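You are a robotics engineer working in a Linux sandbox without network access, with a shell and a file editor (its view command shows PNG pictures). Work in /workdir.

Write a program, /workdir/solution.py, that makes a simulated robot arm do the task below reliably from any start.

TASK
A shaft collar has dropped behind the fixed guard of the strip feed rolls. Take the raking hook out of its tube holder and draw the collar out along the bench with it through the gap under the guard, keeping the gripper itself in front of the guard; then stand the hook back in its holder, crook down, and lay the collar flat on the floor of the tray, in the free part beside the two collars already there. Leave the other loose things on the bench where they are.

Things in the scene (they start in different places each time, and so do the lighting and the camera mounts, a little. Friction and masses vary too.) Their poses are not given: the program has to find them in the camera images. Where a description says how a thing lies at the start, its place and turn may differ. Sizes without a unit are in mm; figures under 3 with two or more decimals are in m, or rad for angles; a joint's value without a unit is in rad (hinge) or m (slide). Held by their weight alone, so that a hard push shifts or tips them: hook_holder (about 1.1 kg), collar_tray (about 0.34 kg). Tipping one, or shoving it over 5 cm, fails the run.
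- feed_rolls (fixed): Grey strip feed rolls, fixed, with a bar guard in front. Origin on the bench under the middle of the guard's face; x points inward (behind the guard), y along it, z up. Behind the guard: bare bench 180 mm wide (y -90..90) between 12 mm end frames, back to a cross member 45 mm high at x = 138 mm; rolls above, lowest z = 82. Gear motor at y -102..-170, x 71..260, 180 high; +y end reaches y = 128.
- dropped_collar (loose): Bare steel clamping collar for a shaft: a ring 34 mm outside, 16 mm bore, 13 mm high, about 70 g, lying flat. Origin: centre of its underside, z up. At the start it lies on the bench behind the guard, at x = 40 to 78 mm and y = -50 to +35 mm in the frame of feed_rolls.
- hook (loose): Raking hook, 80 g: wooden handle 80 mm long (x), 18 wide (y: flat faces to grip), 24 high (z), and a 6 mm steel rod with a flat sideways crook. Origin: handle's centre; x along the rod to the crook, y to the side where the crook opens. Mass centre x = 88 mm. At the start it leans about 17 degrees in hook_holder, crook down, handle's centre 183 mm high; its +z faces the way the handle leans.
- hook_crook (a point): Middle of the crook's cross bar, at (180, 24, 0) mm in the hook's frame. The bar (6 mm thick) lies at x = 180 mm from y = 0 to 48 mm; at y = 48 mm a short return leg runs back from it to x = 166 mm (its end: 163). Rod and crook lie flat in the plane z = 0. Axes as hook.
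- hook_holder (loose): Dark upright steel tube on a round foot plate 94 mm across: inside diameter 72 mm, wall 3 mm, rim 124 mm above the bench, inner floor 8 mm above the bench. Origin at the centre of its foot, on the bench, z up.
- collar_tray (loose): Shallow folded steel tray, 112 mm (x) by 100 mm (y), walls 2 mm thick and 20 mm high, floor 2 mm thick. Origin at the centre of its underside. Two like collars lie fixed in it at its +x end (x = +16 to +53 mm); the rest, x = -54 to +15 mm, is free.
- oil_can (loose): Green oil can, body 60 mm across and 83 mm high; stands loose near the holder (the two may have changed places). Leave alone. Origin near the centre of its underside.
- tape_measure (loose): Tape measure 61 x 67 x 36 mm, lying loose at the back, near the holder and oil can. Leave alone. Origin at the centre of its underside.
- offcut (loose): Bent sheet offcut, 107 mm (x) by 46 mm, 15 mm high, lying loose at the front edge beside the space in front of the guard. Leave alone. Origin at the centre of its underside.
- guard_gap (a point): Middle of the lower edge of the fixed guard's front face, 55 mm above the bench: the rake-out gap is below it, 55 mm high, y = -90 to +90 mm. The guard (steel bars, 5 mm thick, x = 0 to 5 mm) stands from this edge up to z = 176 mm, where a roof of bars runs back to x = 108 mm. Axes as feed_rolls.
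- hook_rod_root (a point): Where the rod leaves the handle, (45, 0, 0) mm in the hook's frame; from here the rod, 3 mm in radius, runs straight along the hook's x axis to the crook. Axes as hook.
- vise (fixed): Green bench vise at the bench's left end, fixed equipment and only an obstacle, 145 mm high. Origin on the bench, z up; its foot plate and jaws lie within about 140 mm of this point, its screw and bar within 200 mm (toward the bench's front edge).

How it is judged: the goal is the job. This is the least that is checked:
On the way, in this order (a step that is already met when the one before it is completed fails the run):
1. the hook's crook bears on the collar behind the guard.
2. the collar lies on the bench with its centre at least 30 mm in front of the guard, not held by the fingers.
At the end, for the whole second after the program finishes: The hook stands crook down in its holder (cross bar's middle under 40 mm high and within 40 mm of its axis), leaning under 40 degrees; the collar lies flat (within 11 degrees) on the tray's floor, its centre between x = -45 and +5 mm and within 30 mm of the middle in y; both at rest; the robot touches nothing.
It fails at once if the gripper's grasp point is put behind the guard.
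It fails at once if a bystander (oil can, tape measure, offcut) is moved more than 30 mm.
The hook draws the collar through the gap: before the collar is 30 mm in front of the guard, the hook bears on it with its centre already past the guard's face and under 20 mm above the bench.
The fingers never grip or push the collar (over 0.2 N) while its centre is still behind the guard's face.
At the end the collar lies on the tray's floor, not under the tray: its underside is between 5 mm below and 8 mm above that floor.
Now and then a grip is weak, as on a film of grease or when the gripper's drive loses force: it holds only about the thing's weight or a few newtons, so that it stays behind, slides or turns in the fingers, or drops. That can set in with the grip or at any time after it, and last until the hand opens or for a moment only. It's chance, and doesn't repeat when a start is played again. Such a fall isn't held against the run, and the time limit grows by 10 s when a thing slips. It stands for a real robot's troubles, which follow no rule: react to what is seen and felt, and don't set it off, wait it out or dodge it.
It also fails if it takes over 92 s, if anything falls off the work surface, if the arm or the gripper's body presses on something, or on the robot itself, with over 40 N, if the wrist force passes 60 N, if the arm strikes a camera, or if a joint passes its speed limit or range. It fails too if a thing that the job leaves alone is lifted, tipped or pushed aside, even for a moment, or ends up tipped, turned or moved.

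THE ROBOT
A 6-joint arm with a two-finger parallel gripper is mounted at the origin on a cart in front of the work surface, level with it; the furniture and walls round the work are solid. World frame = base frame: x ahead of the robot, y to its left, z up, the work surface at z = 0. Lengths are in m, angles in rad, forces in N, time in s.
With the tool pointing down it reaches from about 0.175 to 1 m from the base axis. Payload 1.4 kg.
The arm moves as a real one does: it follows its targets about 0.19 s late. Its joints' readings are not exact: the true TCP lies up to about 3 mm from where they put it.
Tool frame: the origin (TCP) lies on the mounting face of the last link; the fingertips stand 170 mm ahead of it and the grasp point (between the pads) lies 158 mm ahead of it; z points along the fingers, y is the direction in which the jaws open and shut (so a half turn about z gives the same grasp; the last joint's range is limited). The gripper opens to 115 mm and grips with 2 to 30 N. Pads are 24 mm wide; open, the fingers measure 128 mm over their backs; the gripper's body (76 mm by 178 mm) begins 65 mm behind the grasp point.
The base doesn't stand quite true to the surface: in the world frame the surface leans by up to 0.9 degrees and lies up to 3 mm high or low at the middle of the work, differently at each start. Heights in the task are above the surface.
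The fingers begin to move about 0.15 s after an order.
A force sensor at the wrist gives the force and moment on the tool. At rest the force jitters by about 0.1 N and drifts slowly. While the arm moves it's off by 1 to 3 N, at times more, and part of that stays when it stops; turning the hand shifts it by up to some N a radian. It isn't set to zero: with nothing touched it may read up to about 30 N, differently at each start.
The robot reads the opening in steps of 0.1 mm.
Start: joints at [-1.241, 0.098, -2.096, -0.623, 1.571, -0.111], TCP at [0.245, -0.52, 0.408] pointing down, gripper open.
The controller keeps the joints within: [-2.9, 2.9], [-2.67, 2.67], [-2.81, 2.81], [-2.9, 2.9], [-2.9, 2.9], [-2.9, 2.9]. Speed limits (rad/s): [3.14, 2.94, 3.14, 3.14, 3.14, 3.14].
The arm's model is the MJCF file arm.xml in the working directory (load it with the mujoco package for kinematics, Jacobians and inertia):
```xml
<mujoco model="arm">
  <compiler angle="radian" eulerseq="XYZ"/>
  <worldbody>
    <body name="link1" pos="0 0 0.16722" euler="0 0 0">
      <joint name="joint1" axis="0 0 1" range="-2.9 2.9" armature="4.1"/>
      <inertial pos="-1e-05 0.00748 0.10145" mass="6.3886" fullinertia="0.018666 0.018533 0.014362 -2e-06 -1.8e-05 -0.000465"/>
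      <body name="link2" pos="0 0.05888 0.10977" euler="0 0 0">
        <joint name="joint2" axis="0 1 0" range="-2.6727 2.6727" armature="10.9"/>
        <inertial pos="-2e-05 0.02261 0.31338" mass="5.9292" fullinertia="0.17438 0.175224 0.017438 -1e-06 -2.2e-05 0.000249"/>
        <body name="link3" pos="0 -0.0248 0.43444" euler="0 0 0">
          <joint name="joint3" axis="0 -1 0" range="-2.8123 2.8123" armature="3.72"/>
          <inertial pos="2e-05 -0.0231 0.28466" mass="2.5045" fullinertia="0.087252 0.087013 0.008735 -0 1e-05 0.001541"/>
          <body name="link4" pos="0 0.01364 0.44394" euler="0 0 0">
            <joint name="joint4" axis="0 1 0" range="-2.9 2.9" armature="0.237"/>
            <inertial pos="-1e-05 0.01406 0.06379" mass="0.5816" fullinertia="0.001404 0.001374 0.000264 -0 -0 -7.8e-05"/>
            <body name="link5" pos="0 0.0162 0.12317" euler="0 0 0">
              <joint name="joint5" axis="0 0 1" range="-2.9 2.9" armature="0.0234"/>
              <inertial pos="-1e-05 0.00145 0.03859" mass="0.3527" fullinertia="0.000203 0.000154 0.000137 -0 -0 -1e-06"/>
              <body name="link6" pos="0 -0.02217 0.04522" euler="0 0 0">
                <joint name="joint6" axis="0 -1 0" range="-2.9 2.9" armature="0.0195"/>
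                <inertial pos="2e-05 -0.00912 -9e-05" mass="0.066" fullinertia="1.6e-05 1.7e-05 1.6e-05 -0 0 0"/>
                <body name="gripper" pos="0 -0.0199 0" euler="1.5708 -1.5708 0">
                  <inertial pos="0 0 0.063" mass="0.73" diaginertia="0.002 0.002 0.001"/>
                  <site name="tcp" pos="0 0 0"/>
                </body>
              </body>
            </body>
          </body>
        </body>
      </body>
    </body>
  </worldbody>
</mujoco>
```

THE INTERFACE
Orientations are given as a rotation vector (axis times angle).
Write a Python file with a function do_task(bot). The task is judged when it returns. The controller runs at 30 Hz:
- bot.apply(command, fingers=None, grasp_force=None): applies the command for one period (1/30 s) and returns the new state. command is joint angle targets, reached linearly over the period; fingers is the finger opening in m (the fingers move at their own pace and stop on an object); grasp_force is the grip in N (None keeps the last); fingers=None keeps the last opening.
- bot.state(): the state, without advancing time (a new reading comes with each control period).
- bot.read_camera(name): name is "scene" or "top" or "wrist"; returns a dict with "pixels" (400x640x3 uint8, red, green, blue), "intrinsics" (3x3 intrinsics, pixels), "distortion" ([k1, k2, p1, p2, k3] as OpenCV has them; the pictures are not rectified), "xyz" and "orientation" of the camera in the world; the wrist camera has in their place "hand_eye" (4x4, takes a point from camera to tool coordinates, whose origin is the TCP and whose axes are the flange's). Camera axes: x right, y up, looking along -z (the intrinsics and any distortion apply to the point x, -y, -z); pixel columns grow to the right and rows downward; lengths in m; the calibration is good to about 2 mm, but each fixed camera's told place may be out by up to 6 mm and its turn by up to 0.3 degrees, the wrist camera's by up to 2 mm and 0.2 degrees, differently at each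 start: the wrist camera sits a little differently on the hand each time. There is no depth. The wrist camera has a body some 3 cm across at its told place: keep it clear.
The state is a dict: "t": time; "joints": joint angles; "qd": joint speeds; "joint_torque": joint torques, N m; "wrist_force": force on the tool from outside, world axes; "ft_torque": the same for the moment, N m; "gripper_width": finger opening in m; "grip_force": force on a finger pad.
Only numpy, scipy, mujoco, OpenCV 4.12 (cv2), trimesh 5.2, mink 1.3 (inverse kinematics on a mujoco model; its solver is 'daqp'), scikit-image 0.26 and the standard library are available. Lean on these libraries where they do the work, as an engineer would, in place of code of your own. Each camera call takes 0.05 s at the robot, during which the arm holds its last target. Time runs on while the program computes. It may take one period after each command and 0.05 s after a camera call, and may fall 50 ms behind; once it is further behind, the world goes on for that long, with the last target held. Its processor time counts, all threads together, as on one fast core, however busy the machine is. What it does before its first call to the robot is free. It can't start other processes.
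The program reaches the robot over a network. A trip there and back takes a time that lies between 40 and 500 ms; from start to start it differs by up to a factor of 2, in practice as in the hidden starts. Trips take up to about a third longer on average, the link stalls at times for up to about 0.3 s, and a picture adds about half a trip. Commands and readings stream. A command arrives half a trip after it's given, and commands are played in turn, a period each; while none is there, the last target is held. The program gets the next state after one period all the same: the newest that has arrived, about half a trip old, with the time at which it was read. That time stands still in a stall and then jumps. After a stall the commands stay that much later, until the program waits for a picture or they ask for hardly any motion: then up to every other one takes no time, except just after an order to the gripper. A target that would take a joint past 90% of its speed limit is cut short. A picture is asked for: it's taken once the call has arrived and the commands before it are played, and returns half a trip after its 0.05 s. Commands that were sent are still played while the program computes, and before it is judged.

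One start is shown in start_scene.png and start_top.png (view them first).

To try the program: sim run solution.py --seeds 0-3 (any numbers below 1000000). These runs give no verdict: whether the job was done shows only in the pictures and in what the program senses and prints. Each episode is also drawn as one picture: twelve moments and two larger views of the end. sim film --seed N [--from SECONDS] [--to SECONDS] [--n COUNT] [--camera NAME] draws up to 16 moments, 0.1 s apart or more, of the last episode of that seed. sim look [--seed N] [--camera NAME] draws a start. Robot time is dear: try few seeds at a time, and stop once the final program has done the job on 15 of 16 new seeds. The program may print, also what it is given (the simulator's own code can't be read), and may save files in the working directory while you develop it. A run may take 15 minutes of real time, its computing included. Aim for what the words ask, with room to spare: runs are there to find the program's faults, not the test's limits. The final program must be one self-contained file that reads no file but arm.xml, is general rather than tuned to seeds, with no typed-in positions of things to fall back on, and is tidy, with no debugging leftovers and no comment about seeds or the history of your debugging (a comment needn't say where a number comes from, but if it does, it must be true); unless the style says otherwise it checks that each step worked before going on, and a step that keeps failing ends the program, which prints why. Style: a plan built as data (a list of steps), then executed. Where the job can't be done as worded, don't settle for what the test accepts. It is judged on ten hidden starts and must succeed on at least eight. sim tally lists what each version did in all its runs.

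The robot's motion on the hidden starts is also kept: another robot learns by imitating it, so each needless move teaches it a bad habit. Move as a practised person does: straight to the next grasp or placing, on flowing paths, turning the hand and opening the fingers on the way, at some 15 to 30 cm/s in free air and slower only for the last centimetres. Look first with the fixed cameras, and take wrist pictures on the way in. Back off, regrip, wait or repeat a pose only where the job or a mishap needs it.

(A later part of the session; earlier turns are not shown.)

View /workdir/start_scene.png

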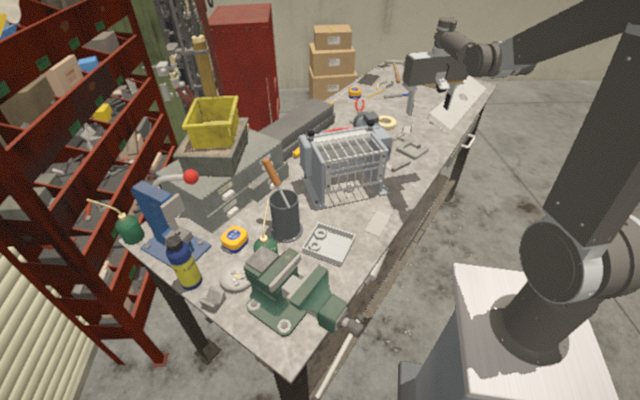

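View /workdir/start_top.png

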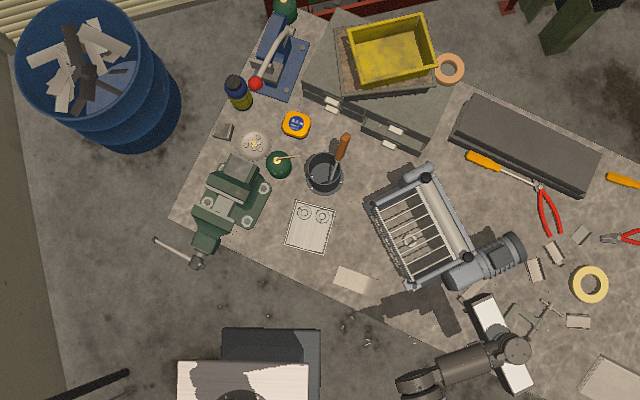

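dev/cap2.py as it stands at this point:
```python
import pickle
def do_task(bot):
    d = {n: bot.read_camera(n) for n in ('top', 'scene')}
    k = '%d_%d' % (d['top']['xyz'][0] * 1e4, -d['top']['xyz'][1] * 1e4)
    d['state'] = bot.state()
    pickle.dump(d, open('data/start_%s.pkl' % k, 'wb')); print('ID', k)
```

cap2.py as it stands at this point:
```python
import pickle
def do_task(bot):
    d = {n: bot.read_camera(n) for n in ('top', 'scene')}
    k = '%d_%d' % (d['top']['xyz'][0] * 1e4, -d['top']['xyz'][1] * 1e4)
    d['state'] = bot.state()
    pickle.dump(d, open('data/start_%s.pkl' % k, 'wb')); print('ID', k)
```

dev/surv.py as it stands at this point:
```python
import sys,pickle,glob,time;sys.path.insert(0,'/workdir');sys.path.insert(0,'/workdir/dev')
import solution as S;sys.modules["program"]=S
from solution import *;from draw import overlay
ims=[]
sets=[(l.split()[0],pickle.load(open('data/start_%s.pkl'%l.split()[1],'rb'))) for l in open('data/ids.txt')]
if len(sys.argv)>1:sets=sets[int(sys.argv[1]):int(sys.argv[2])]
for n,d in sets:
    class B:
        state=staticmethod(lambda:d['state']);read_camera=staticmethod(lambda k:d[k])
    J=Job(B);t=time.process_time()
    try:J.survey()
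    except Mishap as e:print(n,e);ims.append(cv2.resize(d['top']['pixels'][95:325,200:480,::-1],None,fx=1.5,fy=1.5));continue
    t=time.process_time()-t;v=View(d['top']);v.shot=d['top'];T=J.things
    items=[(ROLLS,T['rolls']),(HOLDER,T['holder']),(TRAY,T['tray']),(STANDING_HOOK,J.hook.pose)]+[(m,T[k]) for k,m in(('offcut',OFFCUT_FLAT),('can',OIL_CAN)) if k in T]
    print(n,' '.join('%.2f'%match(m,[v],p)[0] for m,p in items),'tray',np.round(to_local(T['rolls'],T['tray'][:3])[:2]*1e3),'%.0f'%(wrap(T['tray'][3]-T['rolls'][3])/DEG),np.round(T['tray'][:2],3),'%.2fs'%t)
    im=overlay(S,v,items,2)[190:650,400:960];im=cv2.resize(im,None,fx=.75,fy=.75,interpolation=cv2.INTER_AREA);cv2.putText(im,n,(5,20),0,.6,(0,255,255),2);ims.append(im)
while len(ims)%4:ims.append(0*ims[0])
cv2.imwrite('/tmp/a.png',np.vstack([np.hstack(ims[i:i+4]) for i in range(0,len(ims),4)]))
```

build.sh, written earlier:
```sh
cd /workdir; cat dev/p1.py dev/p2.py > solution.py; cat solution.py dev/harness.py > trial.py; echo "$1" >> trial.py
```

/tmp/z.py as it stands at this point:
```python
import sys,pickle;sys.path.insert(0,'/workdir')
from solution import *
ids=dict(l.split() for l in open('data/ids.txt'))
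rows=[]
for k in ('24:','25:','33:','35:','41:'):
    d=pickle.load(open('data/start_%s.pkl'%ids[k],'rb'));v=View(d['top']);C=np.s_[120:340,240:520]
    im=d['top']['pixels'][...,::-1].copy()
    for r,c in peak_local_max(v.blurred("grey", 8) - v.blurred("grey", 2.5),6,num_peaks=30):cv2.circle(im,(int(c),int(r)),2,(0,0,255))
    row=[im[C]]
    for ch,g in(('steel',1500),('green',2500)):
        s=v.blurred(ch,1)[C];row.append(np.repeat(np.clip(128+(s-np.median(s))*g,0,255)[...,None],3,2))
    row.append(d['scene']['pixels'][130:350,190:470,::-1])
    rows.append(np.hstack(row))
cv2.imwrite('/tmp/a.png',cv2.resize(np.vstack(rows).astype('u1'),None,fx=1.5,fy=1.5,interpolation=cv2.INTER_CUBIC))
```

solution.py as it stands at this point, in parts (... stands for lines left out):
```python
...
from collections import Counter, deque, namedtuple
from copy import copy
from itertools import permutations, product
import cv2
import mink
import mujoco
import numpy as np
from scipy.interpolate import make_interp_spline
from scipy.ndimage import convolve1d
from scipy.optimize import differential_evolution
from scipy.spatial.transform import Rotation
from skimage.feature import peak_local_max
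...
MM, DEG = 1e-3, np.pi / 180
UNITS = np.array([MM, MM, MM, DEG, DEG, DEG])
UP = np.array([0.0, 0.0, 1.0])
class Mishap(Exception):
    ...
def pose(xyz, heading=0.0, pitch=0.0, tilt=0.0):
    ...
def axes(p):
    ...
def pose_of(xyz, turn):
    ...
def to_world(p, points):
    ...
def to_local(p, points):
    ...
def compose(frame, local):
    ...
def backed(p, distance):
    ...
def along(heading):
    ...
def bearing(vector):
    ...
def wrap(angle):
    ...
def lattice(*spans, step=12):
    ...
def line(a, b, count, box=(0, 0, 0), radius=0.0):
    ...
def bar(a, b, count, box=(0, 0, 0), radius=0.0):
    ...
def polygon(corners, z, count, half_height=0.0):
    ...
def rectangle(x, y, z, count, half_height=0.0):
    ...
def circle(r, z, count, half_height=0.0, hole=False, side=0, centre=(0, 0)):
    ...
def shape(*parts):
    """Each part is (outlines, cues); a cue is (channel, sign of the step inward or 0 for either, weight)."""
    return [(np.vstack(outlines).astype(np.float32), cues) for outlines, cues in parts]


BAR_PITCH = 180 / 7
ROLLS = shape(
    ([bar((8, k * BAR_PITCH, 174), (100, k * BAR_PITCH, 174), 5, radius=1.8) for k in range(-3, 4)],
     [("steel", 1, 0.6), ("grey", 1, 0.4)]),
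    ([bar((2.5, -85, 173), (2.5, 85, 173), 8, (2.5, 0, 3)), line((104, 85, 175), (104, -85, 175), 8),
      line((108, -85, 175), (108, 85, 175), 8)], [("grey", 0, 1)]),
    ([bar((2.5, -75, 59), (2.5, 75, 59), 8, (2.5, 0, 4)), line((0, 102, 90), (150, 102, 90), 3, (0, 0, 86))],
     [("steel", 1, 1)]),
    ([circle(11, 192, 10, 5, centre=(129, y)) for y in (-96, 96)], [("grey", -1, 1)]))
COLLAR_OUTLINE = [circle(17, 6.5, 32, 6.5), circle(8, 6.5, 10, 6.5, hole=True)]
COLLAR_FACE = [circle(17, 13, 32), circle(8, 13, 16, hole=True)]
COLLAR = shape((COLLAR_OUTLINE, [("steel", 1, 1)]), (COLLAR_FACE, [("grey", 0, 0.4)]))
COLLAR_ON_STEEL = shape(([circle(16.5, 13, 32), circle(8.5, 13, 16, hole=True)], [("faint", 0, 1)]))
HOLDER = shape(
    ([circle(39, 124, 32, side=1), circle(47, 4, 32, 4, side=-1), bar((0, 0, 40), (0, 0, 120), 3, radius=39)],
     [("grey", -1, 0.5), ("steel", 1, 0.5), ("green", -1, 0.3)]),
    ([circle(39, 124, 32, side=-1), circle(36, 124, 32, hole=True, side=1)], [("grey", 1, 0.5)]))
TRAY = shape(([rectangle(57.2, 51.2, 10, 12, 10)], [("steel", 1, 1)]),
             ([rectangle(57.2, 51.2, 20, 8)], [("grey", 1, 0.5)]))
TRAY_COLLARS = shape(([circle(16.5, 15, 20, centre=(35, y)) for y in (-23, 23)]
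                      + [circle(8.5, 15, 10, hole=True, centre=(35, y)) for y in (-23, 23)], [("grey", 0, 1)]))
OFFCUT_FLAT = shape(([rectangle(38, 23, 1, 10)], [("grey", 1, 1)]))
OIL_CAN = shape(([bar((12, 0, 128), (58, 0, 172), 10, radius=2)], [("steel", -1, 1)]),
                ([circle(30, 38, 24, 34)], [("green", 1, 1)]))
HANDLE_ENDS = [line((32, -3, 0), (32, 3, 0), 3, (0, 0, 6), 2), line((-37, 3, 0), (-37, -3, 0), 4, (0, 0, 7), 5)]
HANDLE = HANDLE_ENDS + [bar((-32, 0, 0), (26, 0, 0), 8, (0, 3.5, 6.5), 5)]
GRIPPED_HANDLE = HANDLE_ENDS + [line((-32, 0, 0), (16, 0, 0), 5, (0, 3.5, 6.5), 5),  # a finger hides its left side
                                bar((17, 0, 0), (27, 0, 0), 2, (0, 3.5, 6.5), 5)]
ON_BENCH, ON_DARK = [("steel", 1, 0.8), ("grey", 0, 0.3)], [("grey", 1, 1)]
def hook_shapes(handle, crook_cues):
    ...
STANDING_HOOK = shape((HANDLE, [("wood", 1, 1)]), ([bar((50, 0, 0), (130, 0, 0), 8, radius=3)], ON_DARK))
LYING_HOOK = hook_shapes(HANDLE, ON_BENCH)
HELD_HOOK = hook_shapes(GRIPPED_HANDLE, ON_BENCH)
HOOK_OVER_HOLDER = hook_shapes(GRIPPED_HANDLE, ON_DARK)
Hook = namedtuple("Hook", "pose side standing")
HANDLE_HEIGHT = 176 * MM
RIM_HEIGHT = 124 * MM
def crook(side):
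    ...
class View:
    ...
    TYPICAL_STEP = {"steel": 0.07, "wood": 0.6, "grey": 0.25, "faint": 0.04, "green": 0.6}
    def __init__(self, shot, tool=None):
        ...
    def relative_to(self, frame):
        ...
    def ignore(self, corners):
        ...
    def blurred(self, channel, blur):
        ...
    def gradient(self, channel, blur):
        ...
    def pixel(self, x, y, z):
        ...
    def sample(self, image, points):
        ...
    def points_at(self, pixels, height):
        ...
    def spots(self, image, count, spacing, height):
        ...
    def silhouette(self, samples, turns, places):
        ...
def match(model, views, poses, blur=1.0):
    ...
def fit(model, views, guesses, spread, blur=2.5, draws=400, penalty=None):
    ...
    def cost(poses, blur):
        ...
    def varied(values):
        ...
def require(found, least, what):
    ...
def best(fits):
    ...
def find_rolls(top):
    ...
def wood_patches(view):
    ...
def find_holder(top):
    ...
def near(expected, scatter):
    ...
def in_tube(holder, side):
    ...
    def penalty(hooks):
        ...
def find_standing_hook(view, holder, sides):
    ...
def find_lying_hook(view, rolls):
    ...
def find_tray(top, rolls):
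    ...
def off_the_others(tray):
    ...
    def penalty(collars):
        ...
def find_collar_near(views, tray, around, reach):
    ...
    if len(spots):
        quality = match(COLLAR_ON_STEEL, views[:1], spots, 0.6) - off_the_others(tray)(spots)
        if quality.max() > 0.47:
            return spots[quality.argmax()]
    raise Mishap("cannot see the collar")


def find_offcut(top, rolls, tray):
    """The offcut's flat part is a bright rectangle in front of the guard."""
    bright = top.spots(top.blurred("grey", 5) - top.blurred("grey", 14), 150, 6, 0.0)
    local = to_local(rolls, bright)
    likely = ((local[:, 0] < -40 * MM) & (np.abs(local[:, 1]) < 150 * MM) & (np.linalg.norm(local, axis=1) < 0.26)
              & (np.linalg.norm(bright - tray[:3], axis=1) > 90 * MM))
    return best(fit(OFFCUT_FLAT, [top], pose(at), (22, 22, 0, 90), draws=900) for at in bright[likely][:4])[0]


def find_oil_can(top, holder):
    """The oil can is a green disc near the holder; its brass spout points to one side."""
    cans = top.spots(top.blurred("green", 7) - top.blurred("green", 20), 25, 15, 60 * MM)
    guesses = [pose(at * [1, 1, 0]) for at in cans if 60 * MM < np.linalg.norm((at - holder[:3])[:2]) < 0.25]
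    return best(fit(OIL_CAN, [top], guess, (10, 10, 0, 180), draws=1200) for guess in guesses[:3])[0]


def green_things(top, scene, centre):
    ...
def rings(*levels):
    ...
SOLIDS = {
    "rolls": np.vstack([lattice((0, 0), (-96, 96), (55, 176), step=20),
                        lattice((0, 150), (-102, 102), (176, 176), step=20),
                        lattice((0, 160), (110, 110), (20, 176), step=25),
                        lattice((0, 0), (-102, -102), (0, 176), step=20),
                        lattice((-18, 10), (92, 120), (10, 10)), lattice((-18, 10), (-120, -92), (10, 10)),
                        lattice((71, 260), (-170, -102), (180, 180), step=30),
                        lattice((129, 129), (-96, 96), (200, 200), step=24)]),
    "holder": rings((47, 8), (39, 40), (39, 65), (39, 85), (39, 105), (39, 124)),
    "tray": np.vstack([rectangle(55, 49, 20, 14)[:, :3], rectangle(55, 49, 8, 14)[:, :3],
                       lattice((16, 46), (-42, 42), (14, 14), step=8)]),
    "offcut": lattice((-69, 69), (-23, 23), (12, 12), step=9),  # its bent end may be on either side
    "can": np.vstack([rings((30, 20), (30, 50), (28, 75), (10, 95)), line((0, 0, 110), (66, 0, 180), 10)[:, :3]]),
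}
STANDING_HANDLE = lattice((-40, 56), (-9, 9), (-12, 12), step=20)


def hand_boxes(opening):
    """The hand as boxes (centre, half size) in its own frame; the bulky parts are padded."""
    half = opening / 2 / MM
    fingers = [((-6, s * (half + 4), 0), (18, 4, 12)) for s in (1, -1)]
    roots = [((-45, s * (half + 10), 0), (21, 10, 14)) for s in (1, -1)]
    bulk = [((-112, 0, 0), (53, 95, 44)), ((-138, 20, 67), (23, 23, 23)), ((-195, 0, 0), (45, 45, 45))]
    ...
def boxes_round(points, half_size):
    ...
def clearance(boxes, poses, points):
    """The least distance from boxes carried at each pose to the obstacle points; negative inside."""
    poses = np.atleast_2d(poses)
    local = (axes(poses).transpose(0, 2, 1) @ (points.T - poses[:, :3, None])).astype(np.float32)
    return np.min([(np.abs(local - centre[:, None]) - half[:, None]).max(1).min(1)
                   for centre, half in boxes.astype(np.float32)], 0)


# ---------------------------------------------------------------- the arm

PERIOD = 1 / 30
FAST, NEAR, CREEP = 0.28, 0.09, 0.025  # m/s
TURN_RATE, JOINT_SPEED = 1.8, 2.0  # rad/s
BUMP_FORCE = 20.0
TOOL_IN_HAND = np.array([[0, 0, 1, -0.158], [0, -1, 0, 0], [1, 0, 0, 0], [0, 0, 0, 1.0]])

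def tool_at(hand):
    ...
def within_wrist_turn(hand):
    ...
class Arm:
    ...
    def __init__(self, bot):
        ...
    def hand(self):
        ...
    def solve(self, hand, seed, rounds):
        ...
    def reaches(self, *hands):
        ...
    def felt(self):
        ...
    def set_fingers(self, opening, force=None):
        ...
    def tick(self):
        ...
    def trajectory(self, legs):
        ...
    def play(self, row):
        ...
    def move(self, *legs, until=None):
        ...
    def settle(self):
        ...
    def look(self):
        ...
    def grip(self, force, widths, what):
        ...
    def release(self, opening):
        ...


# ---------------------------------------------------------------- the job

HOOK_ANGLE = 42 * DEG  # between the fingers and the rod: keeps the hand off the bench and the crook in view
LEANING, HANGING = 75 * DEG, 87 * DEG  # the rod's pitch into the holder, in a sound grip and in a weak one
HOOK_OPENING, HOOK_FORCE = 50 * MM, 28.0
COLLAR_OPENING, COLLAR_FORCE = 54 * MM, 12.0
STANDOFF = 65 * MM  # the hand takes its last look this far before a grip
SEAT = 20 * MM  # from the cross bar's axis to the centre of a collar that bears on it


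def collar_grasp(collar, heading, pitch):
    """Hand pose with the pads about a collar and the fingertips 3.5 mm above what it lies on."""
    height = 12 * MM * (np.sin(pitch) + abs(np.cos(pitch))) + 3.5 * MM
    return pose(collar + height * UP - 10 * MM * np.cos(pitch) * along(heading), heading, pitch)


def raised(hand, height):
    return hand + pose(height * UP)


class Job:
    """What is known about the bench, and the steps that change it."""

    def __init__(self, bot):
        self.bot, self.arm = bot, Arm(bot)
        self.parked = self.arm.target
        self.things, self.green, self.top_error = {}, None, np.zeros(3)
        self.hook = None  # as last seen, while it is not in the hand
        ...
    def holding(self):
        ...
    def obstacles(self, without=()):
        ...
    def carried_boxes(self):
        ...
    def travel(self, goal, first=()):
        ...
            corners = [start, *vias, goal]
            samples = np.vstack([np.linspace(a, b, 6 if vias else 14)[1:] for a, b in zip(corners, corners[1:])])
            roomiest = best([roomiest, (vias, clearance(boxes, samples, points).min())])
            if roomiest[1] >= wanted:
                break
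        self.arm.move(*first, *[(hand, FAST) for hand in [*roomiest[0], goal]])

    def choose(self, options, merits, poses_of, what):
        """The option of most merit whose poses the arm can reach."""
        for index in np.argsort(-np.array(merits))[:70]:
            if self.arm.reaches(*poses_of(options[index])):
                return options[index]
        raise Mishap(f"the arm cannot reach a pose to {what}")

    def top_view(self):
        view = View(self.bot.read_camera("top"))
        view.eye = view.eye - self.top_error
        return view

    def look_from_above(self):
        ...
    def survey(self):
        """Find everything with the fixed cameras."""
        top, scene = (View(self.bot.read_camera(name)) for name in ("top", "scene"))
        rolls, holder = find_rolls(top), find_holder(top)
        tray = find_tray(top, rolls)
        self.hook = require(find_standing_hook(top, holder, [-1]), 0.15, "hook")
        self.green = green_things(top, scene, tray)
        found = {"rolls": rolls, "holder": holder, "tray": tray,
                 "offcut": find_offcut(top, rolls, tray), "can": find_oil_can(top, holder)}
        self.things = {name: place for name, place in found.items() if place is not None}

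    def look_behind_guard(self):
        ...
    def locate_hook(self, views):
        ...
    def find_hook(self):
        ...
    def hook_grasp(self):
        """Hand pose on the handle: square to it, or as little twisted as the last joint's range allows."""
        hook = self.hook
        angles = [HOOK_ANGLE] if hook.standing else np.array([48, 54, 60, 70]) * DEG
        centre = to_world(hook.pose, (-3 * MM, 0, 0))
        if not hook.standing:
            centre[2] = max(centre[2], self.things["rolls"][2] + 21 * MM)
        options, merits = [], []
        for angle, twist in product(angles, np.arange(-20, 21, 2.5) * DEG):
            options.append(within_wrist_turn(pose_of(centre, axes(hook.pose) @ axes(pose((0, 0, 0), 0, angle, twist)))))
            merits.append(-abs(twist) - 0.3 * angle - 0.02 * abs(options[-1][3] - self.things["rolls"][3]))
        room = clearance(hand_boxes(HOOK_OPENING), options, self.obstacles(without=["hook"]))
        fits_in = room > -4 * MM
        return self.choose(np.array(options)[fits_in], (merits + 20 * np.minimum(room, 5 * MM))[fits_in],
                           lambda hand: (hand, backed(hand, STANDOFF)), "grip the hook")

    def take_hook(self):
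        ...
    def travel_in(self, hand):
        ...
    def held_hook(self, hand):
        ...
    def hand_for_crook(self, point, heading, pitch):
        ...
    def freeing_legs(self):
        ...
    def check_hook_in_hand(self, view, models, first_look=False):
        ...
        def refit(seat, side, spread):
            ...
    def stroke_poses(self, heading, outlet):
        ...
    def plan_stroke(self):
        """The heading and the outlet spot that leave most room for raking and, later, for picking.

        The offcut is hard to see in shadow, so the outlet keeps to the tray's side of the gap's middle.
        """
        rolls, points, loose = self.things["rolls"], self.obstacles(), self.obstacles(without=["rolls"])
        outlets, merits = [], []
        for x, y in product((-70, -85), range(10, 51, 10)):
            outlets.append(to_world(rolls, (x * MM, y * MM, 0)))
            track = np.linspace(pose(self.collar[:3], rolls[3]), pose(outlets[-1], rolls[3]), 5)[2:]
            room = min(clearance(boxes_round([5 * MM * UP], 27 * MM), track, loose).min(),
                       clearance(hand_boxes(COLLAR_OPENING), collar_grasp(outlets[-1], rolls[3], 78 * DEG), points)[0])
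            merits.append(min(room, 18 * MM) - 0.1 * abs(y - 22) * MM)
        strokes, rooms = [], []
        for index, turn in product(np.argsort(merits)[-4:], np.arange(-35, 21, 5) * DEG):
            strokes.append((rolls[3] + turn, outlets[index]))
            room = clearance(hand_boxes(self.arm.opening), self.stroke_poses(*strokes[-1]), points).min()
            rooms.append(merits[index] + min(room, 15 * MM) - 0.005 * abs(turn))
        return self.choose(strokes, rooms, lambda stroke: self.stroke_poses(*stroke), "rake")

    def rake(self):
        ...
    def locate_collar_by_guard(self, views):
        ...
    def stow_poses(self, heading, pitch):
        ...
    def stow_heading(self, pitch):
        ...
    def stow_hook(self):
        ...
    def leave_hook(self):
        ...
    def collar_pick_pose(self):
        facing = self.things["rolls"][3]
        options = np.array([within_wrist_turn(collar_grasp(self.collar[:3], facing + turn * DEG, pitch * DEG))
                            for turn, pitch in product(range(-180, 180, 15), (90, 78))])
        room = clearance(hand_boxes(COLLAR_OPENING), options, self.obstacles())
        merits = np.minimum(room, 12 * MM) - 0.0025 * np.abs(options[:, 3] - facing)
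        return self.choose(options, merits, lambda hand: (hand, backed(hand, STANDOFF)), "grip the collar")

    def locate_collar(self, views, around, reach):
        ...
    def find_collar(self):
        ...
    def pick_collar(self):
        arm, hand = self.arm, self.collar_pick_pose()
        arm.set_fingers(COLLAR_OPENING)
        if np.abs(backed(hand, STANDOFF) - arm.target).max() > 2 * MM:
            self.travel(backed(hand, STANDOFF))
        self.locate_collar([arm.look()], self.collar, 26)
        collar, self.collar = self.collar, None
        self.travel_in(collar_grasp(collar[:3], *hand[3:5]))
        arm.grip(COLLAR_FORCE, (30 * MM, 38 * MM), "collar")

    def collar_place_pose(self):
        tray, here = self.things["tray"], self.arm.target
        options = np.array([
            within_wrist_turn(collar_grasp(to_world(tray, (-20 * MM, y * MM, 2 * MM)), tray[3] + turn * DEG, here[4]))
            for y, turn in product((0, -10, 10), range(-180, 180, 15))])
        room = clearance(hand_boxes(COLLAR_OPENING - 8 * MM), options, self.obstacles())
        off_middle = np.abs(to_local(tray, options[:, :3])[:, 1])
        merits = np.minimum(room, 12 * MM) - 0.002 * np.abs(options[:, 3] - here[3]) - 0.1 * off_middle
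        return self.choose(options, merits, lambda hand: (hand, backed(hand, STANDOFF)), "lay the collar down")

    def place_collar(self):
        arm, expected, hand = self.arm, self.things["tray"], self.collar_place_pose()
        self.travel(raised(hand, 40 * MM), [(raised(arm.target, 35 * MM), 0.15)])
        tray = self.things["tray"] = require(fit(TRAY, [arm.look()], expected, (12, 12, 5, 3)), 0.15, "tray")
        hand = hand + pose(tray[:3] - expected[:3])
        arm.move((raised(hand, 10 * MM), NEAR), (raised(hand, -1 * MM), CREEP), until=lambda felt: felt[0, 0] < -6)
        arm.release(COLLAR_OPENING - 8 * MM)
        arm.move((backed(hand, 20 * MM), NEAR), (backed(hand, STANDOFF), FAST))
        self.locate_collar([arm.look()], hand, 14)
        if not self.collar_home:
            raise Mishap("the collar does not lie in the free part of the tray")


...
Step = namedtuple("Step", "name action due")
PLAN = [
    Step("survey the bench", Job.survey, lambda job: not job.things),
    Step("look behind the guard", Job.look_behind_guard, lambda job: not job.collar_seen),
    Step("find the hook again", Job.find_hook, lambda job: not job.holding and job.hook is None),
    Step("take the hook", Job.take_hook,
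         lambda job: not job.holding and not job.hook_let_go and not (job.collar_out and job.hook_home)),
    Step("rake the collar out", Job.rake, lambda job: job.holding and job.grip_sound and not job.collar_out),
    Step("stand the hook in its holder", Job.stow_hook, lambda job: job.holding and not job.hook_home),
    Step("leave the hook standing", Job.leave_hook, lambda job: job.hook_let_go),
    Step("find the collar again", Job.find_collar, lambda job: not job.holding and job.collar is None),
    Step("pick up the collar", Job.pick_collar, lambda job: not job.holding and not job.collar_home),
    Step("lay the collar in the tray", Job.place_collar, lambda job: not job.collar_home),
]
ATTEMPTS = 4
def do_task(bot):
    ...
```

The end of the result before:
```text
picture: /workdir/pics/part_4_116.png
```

```bash
cd /workdir && sim run cap2.py --seeds 116 2>&1 | grep -E "^seed.*ran|ID" | paste - - | awk '{print $2,$NF}' >> data/ids.txt
cat > dev/plan.py <<'EOF'
import sys,pickle,os;sys.path.insert(0,'/workdir')
import solution as S;sys.modules["program"]=S
from solution import *
cache=pickle.load(open('data/surv.pkl','rb')) if os.path.exists('data/surv.pkl') else {}
for l in open('data/ids.txt'):
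    n,k=l.split();d=pickle.load(open('data/start_%s.pkl'%k,'rb'))
    class B:
        state=staticmethod(lambda:d['state']);read_camera=staticmethod(lambda k:d[k])
    J=Job(B)
    if n not in cache:J.survey();cache[n]=(J.things,J.green)
    J.things,J.green=cache[n];R=J.things['rolls'];J.arm.opening=.018;J.hook=None
    J.in_hand=Hook(pose((.004,.001,.003),0,-41*DEG),-1,False);out=[]
    for cx,cy in((45,-50),(75,35)):
        J.collar=pose(to_world(R,(cx*MM,cy*MM,0)))
        try:h,o=J.plan_stroke()
        except Mishap as e:out.append(str(e));continue
        P=np.array(J.stroke_poses(h,o));pts=J.obstacles()
        hr=clearance(hand_boxes(.018),P,pts).min()
        hk=boxes_round(to_world(J.in_hand.pose,np.vstack([lattice((0,177),(0,0),(0,0),step=8),lattice((177,177),(-48,0),(0,0),step=8)])),.003)
        kr=clearance(hk,np.linspace(P[3],P[4],10),J.obstacles(without=['rolls'])).min()
        rooms=[];turns=[]
        for dx,dy in((4,0),(4,-6),(4,6)):
            J.collar=pose(o+axes(R)@np.array([dx,dy,0])*MM)
            try:p=J.collar_pick_pose();rooms.append(clearance(hand_boxes(COLLAR_OPENING),p,pts)[0]);turns.append((p[3]-R[3])/DEG)
            except Mishap:rooms.append(-.099);turns.append(0)
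        out.append('out %4.0f %3.0f h %3.0f hand %2.0f hook %2.0f pick %s %s'%(*to_local(R,o)[:2]*1e3,(h-R[3])/DEG,hr*1e3,kr*1e3,np.int32(np.array(rooms)*1e3),np.int32(np.round(turns))))
    print('%4s'%n,' | '.join(out))
pickle.dump(cache,open('data/surv.pkl','wb'))
EOF
python dev/plan.py; python dev/surv.py 36 37
```

```text
106: out  -85  20 h  -5 hand 18 hook 25 pick [16 16 16] [0 0 0] | out  -85  20 h   0 hand 18 hook 27 pick [16 16 16] [0 0 0]
  8: out  -85  30 h -15 hand 19 hook 11 pick [15 15 15] [0 0 0] | out  -85  30 h  -5 hand 11 hook 14 pick [15 15 15] [0 0 0]
  9: out  -85  20 h   0 hand 18 hook 22 pick [16 16 16] [0 0 0] | out  -85  20 h   0 hand 24 hook 21 pick [16 16 16] [0 0 0]
 10: out  -85  20 h -10 hand 18 hook 16 pick [16 16 10] [0 0 0] | out  -85  20 h  15 hand 18 hook 20 pick [16 16 10] [0 0 0]
 11: out  -70  40 h -20 hand  8 hook 19 pick [8 8 6] [15 15 15] | out  -70  40 h   0 hand 20 hook 21 pick [8 8 6] [15 15 15]
 12: out  -85  30 h -10 hand  9 hook 10 pick [16 16 16] [0 0 0] | out  -85  30 h  10 hand 27 hook 18 pick [16 16 16] [0 0 0]
 13: out  -85  20 h   0 hand 16 hook 19 pick [16 16 16] [0 0 0] | out  -85  20 h  10 hand 20 hook 22 pick [16 16 16] [0 0 0]
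 14: out  -85  40 h -30 hand 21 hook 16 pick [16 16 16] [0 0 0] | out  -85  40 h -15 hand 11 hook 16 pick [16 16 16] [0 0 0]
 15: out  -85  10 h  -5 hand 19 hook  7 pick [15 16 15] [0 0 0] | out  -85  10 h   5 hand 15 hook 12 pick [15 16 15] [0 0 0]
 16: out  -85  20 h   0 hand 22 hook 20 pick [16 16 16] [0 0 0] | out  -85  20 h  10 hand 19 hook 26 pick [16 16 16] [0 0 0]
 17: out  -85  20 h -10 hand 15 hook 15 pick [16 16 16] [0 0 0] | out  -85  20 h  10 hand 24 hook 17 pick [16 16 16] [0 0 0]
 18: out  -70  20 h   0 hand 15 hook  6 pick [8 9 6] [15 15 15] | out  -70  20 h   0 hand 15 hook  6 pick [8 9 6] [15 15 15]
 19: out  -85  20 h   0 hand 27 hook  7 pick [16 16 14] [0 0 0] | out  -85  20 h  15 hand 22 hook  8 pick [16 16 14] [0 0 0]
 20: out  -70  10 h -15 hand 10 hook -1 pick [-1 -2  0] [  0 -15   0] | out  -70  10 h  -5 hand  9 hook -2 pick [-1 -2  0] [  0 -15   0]
 21: out  -85  10 h   5 hand 16 hook 18 pick [0 3 0] [30 30 45] | out  -85  10 h  20 hand  5 hook 26 pick [0 3 0] [30 30 45]
 22: out  -70  20 h -15 hand 15 hook 18 pick [8 9 6] [15 15 15] | out  -70  40 h   5 hand 22 hook 18 pick [8 8 6] [15 15 15]
 23: out  -85  20 h   0 hand 15 hook 16 pick [16 16 16] [0 0 0] | out  -85  20 h   0 hand 15 hook 16 pick [16 16 16] [0 0 0]
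 24: out  -85  20 h -10 hand 27 hook 27 pick [16 16 16] [0 0 0] | out  -85  30 h   5 hand 24 hook 27 pick [16 16 16] [0 0 0]
 25: out  -85  20 h  -5 hand 15 hook 22 pick [16 16 16] [0 0 0] | out  -85  20 h   0 hand 26 hook 26 pick [16 16 16] [0 0 0]
 26: out  -85  20 h  -5 hand 31 hook 28 pick [16 16 16] [0 0 0] | out  -85  20 h   0 hand 32 hook 26 pick [16 16 16] [0 0 0]
 27: out  -85  20 h   0 hand 25 hook 30 pick [16 16 16] [0 0 0] | out  -85  20 h   5 hand 28 hook 29 pick [16 16 16] [0 0 0]
 28: out  -85  30 h -10 hand 15 hook 15 pick [16 16 16] [0 0 0] | out  -85  30 h   5 hand 15 hook 19 pick [16 16 16] [0 0 0]
 29: out  -85  20 h   0 hand 27 hook 23 pick [16 16 16] [0 0 0] | out  -85  20 h   5 hand 18 hook 24 pick [16 16 16] [0 0 0]
 30: out  -85  20 h  -5 hand 26 hook 14 pick [16 16 16] [0 0 0] | out  -85  20 h   0 hand 22 hook 16 pick [16 16 16] [0 0 0]
 31: out  -85  10 h  -5 hand 17 hook  9 pick [16 16 16] [0 0 0] | out  -85  10 h   0 hand 15 hook 10 pick [16 16 16] [0 0 0]
 32: out  -70  10 h -10 hand 14 hook 15 pick [5 7 8] [ 0 15 15] | out  -70  10 h   0 hand  7 hook 12 pick [5 7 8] [ 0 15 15]
 33: out  -70  10 h  -5 hand 13 hook  4 pick [5 7 8] [ 0 15 15] | out  -70  10 h  10 hand 12 hook  5 pick [5 7 8] [ 0 15 15]
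 34: out  -85  20 h -15 hand 25 hook  6 pick [15 15 12] [0 0 0] | out  -85  20 h -10 hand  5 hook  8 pick [15 15 12] [0 0 0]
 35: out  -85  40 h   0 hand 15 hook 22 pick [16 16 16] [0 0 0] | out  -85  40 h   0 hand 32 hook 28 pick [16 16 16] [0 0 0]
 36: out  -85  50 h -25 hand 22 hook 16 pick [16 16 12] [0 0 0] | out  -85  50 h   0 hand 15 hook 19 pick [16 16 12] [0 0 0]
 37: out  -85  20 h  -5 hand 15 hook 24 pick [16 16 16] [0 0 0] | out  -85  20 h   0 hand 26 hook 24 pick [16 16 16] [0 0 0]
 38: out  -85  20 h  -5 hand 15 hook 20 pick [16 16 16] [0 0 0] | out  -85  20 h   5 hand 21 hook 17 pick [16 16 16] [0 0 0]
 39: out  -85  20 h  -5 hand 16 hook 14 pick [16 16 16] [0 0 0] | out  -85  20 h   0 hand 19 hook 18 pick [16 16 16] [0 0 0]
 40: out  -70  20 h  -5 hand 16 hook  4 pick [8 9 6] [15 15 15] | out  -70  20 h  15 hand 22 hook  6 pick [8 9 6] [15 15 15]
 41: out  -85  20 h  -5 hand 26 hook 16 pick [16 16 16] [0 0 0] | out  -85  20 h   5 hand 23 hook 18 pick [16 16 16] [0 0 0]
 42: out  -85  20 h  -5 hand 16 hook 22 pick [16 16 16] [0 0 0] | out  -85  20 h   5 hand 22 hook 21 pick [16 16 16] [0 0 0]
116: out  -70  10 h -10 hand  8 hook -0 pick [-1 -1  0] [  0 -15  30] | out  -70  10 h   0 hand  7 hook -2 pick [-1 -1  0] [  0 -15  30]
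116: 0.47 0.16 0.61 0.59 0.53 0.56 tray [-109.   74.] 22 [ 0.463 -0.185] 0.56s
```

```bash
cd /workdir && cat > /tmp/z.py <<'EOF'
import sys,pickle;sys.path.insert(0,'/workdir')
import solution as S;sys.modules["program"]=S
from solution import *
ids=dict(l.split() for l in open('data/ids.txt'));cache=pickle.load(open('data/surv.pkl','rb'));ims=[]
for k in ('116:','20:','21:','40:','33:','11:'):
    d=pickle.load(open('data/start_%s.pkl'%ids[k],'rb'));v=View(d['top']);T,G=cache[k];R=T['rolls']
    g=np.stack(np.meshgrid(np.linspace(.04,-.24,560),np.linspace(.14,-.14,560),[.004],indexing='ij'),-1)[:,:,0]
    im=v.sample(d['top']['pixels'][...,::-1].copy(),to_world(R,g))
    for n,P in [(n,to_world(p,SOLIDS[n])) for n,p in T.items()]+[('g',G)]:
        for x,y,z in to_local(R,P):cv2.circle(im,(int((.14-y)*2000),int((.04-x)*2000)),2,(0,255,0) if n=='g' else (0,0,255),-1)
    for x in(-70,-85):cv2.drawMarker(im,(280,(40-x)*2),(255,0,0))
    cv2.putText(im,k,(5,20),0,.6,(0,255,255),2);ims.append(im)
cv2.imwrite('/tmp/a.png',np.vstack([np.hstack(ims[:3]),np.hstack(ims[3:])]))
EOF
python /tmp/z.py
```

View /tmp/a.png

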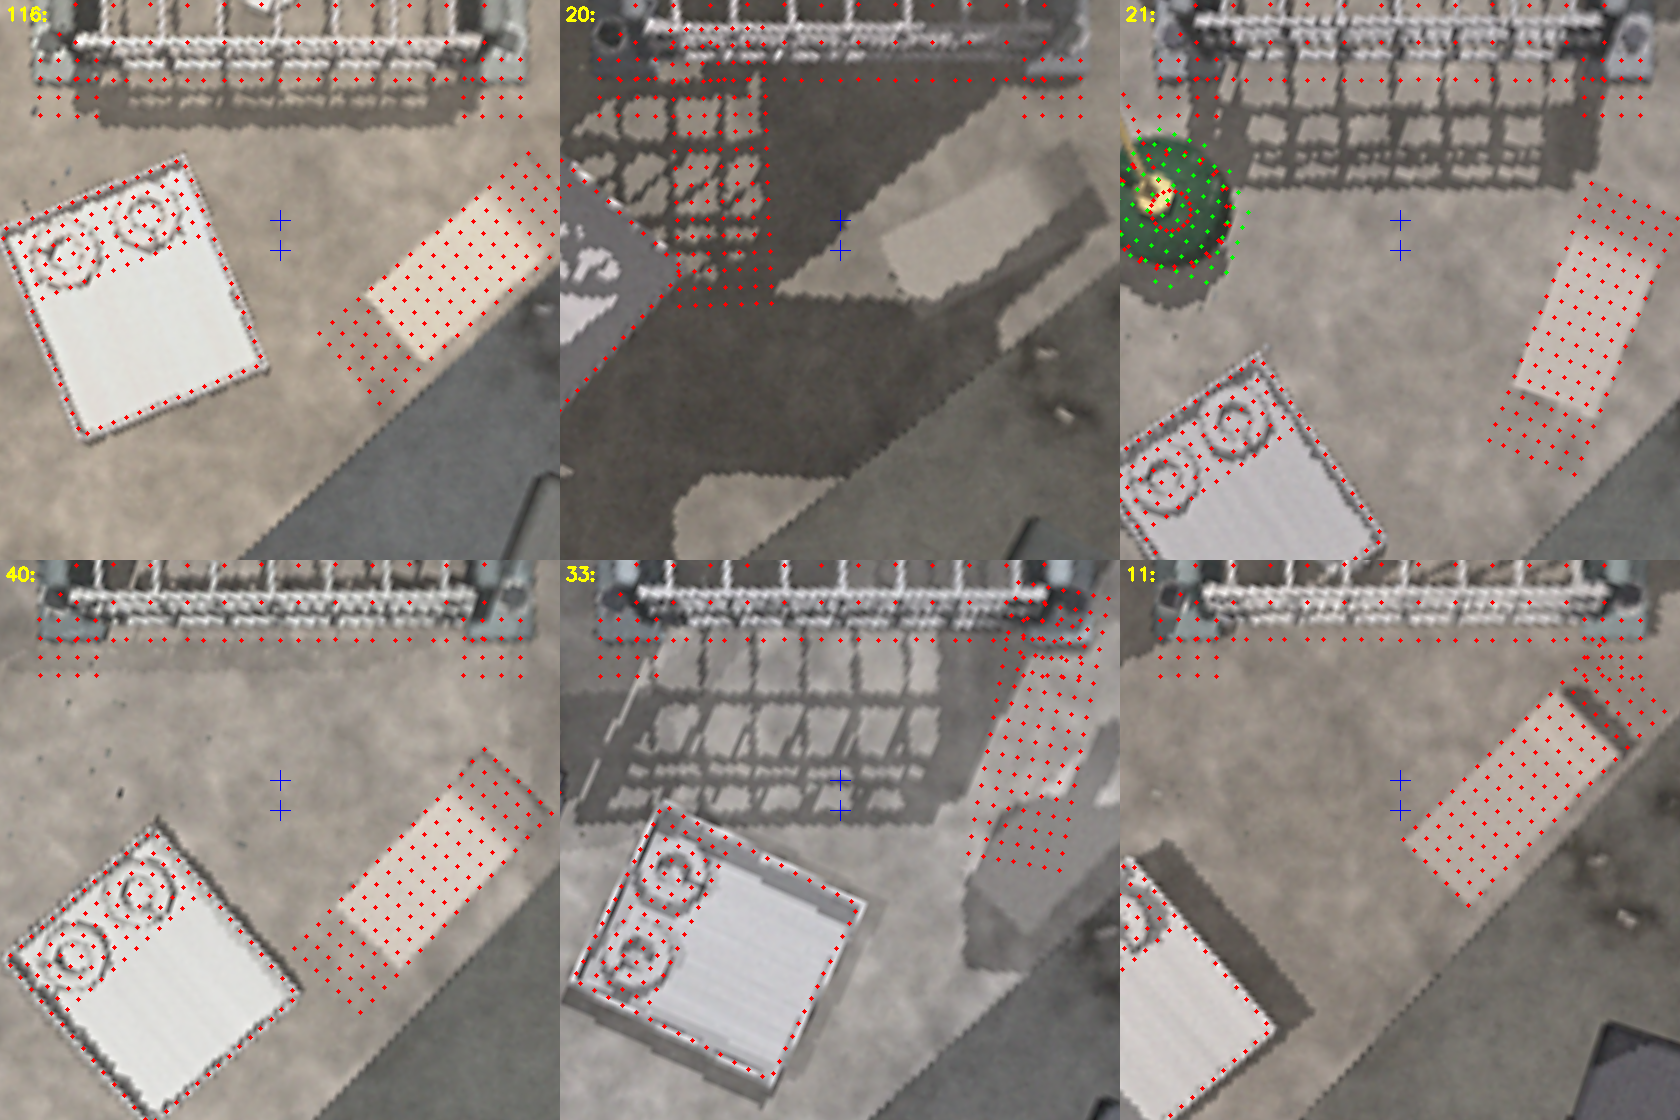

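```bash
cd /workdir && python - <<'EOF'
exec(open('dev/e.py').read())
rep(P1, "OFFCUT_FLAT =", '''BENCH_EDGE = shape(([line((0, 150, 0), (0, -150, 0), 40)], [("steel", -1, 1)]))  # the bench lies toward +x
OFFCUT_FLAT =''')
between(P1, "def find_offcut", "def find_oil_can", '''def find_offcut(top, rolls):
    """The offcut's flat part is a bright rectangle by the bench's front edge, in front of the guard."""
    inward = bearing(rolls)
    guesses = [pose(rolls[:3] - back * along(inward), inward) for back in np.arange(0.1, 0.35, 0.02)]
    edge = require(fit(BENCH_EDGE, [top], guesses, (15, 15, 0, 40), 4.0, 2500), 0.3, "bench's front edge")
    strip = to_world(edge, lattice((42, 42), (-300, 300), (0, 0), step=15))
    depth = to_local(rolls, strip)[:, 0]
    guesses = [pose(at, edge[3] + 90 * DEG) for at in strip[(depth < -60 * MM) & (depth > -220 * MM)]]
    return fit(OFFCUT_FLAT, [top], guesses, (20, 20, 0, 30), 2.0, 4000)[0] if guesses else None


''')
rep(P2, "find_offcut(top, rolls, tray)", "find_offcut(top, rolls)")
rep(P2, '''        """The heading and the outlet spot that leave most room for raking and, later, for picking.

        The offcut is hard to see in shadow, so the outlet keeps to the tray's side of the gap's middle.
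        """''', '''        """The heading and the outlet spot that leave most room for raking and, later, for picking.

        Other things being equal, the outlet lies toward the tray: the offcut is hard to see in shadow.
        """''')
rep(P2, "range(10, 51, 10))", "range(-30, 51, 10))")
rep(P2, "- 0.1 * abs(y - 22) * MM)", "- 0.06 * abs(y - 22) * MM)")
rep(P2, '''            room = clearance(hand_boxes(self.arm.opening), self.stroke_poses(*strokes[-1]), points).min()
''', '''            hands = self.stroke_poses(*strokes[-1])
            room = min(clearance(hand_boxes(self.arm.opening), hands, points).min(),
                       clearance(self.carried_boxes(), hands[-1], loose)[0] + 8 * MM)
''')
rep(P2, "COLLAR_OPENING, COLLAR_FORCE = 54 * MM", "COLLAR_OPENING, COLLAR_FORCE = 50 * MM")
s = open(P2).read().replace("COLLAR_OPENING - 8 * MM", "COLLAR_OPENING - 4 * MM"); open(P2, 'w').write(s)
between(P2, "    def choose(self", "    def top_view", '''    def choose(self, options, merits, poses_of, what):
        """The option of most merit that is not blocked and whose poses the arm can reach."""
        for index in np.argsort(-np.array(merits))[:70]:
            if merits[index] > BLOCKED and self.arm.reaches(*poses_of(options[index])):
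                return options[index]
        raise Mishap(f"the arm has no room or reach to {what}")

''')
rep(P2, '''        fits_in = room > -4 * MM
        return self.choose(np.array(options)[fits_in], (merits + 20 * np.minimum(room, 5 * MM))[fits_in],
                           lambda hand: (hand, backed(hand, STANDOFF)), "grip the hook")''',
'''        return self.choose(options, merits + 20 * roominess(room + 4 * MM, 9 * MM), with_standoff, "grip the hook")''')
rep(P2, '''merits = np.minimum(room, 12 * MM) - 0.0025 * np.abs(options[:, 3] - facing)
        return self.choose(options, merits, lambda hand: (hand, backed(hand, STANDOFF)), "grip the collar")''',
'''merits = roominess(room, 12 * MM) - 0.0025 * np.abs(options[:, 3] - facing)
        return self.choose(options, merits, with_standoff, "grip the collar")''')
rep(P2, '''merits = np.minimum(room, 12 * MM) - 0.002 * np.abs(options[:, 3] - here[3]) - 0.1 * off_middle
        return self.choose(options, merits, lambda hand: (hand, backed(hand, STANDOFF)), "lay the collar down")''',
'''merits = roominess(room, 12 * MM) - 0.002 * np.abs(options[:, 3] - here[3]) - 0.1 * off_middle
        return self.choose(options, merits, with_standoff, "lay the collar down")''')
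rep(P2, '''def raised(hand, height):
    return hand + pose(height * UP)
''', '''def raised(hand, height):
    return hand + pose(height * UP)


def with_standoff(hand):
    return hand, backed(hand, STANDOFF)
''')
rep(P2, '''# ---------------------------------------------------------------- the arm
''', '''def roominess(room, enough):
    """The merit of clearances: more than enough is no better, and none rules the choice out."""
    return np.where(room > 0, np.minimum(room, enough), BLOCKED)


# ---------------------------------------------------------------- the arm
''')
rep(P2, "STANDING_HANDLE = lattice((-40, 56), (-9, 9), (-12, 12), step=20)\n", "STANDING_HANDLE = lattice((-40, 56), (-9, 9), (-12, 12), step=20)\nBLOCKED = -np.inf\n")
rep(P2, '''        collar, self.collar = self.collar, None
        self.travel_in(collar_grasp(collar[:3], *hand[3:5]))
''', '''        hand = collar_grasp(self.collar[:3], *hand[3:5])
        if clearance(hand_boxes(COLLAR_OPENING), hand, self.obstacles())[0] < 4 * MM:
            hand = self.collar_pick_pose()
        self.collar = None
        self.travel_in(hand)
''')
EOF
sh dev/build.sh ""; rm data/surv.pkl; python dev/plan.py
cat > /tmp/z.py <<'EOF'
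import sys,pickle;sys.path.insert(0,'/workdir')
import solution as S;sys.modules["program"]=S
from solution import *
ids=dict(l.split() for l in open('data/ids.txt'));cache=pickle.load(open('data/surv.pkl','rb'));ims=[]
for k in ids:
    d=pickle.load(open('data/start_%s.pkl'%ids[k],'rb'));v=View(d['top']);T,G=cache[k];R=T['rolls']
    g=np.stack(np.meshgrid(np.linspace(.0,-.26,234),np.linspace(.08,-.18,234),[.004],indexing='ij'),-1)[:,:,0]
    im=np.uint8(np.clip(v.sample(d['top']['pixels'][...,::-1].copy(),to_world(R,g))*1.2,0,255))
    P=to_local(R,to_world(T['offcut'],np.array([(69,23,0),(69,-23,0),(-69,-23,0),(-69,23,0)])*1.1*MM))
    cv2.polylines(im,[np.int32(np.c_[(.08-P[:,1])*900,-P[:,0]*900])],True,(0,0,255))
    cv2.putText(im,k+'%.2f'%match(OFFCUT_FLAT,[v],T['offcut'])[0],(5,20),0,.6,(0,255,255),2);ims.append(im)
while len(ims)%8:ims.append(0*ims[0])
cv2.imwrite('/tmp/a.png',np.vstack([np.hstack(ims[i:i+8]) for i in range(0,len(ims),8)]))
EOF
python /tmp/z.py
```

View /tmp/a.png

```text
106: out  -85  20 h  -5 hand 28 hook 25 pick [16 16 16] [0 0 0] | out  -85  20 h   0 hand 18 hook 27 pick [16 16 16] [0 0 0]
  8: out  -85  30 h -15 hand 19 hook 11 pick [15 16 15] [0 0 0] | out  -85  30 h  -5 hand 11 hook 14 pick [15 16 15] [0 0 0]
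  9: out  -85  20 h   0 hand 18 hook 22 pick [16 16 16] [0 0 0] | out  -85  20 h   0 hand 24 hook 21 pick [16 16 16] [0 0 0]
 10: out  -85  10 h   0 hand 27 hook 18 pick [16 16 16] [0 0 0] | out  -85  10 h  15 hand 18 hook 24 pick [16 16 16] [0 0 0]
Traceback (most recent call last):
  File "/workdir/dev/plan.py", line 10, in <module>
    if n not in cache:J.survey();cache[n]=(J.things,J.green)
                      ~~~~~~~~^^
  File "/workdir/solution.py", line 759, in survey
    "offcut": find_offcut(top, rolls), "can": find_oil_can(top, holder)}
              ~~~~~~~~~~~^^^^^^^^^^^^
  File "/workdir/solution.py", line 419, in find_offcut
    edge = require(fit(BENCH_EDGE, [top], guesses, (15, 15, 0, 40), 4.0, 2500), 0.3, "bench's front edge")
  File "/workdir/solution.py", line 297, in require
    raise Mishap(f"cannot see the {what} (match {found[1]:.2f})")
solution.Mishap: cannot see the bench's front edge (match 0.27)
Traceback (most recent call last):
  File "/tmp/z.py", line 4, in <module>
    ids=dict(l.split() for l in open('data/ids.txt'));cache=pickle.load(open('data/surv.pkl','rb'));ims=[]
                                                                        ~~~~^^^^^^^^^^^^^^^^^^^^^^
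FileNotFoundError: [Errno 2] No such file or directory: 'data/surv.pkl'
```

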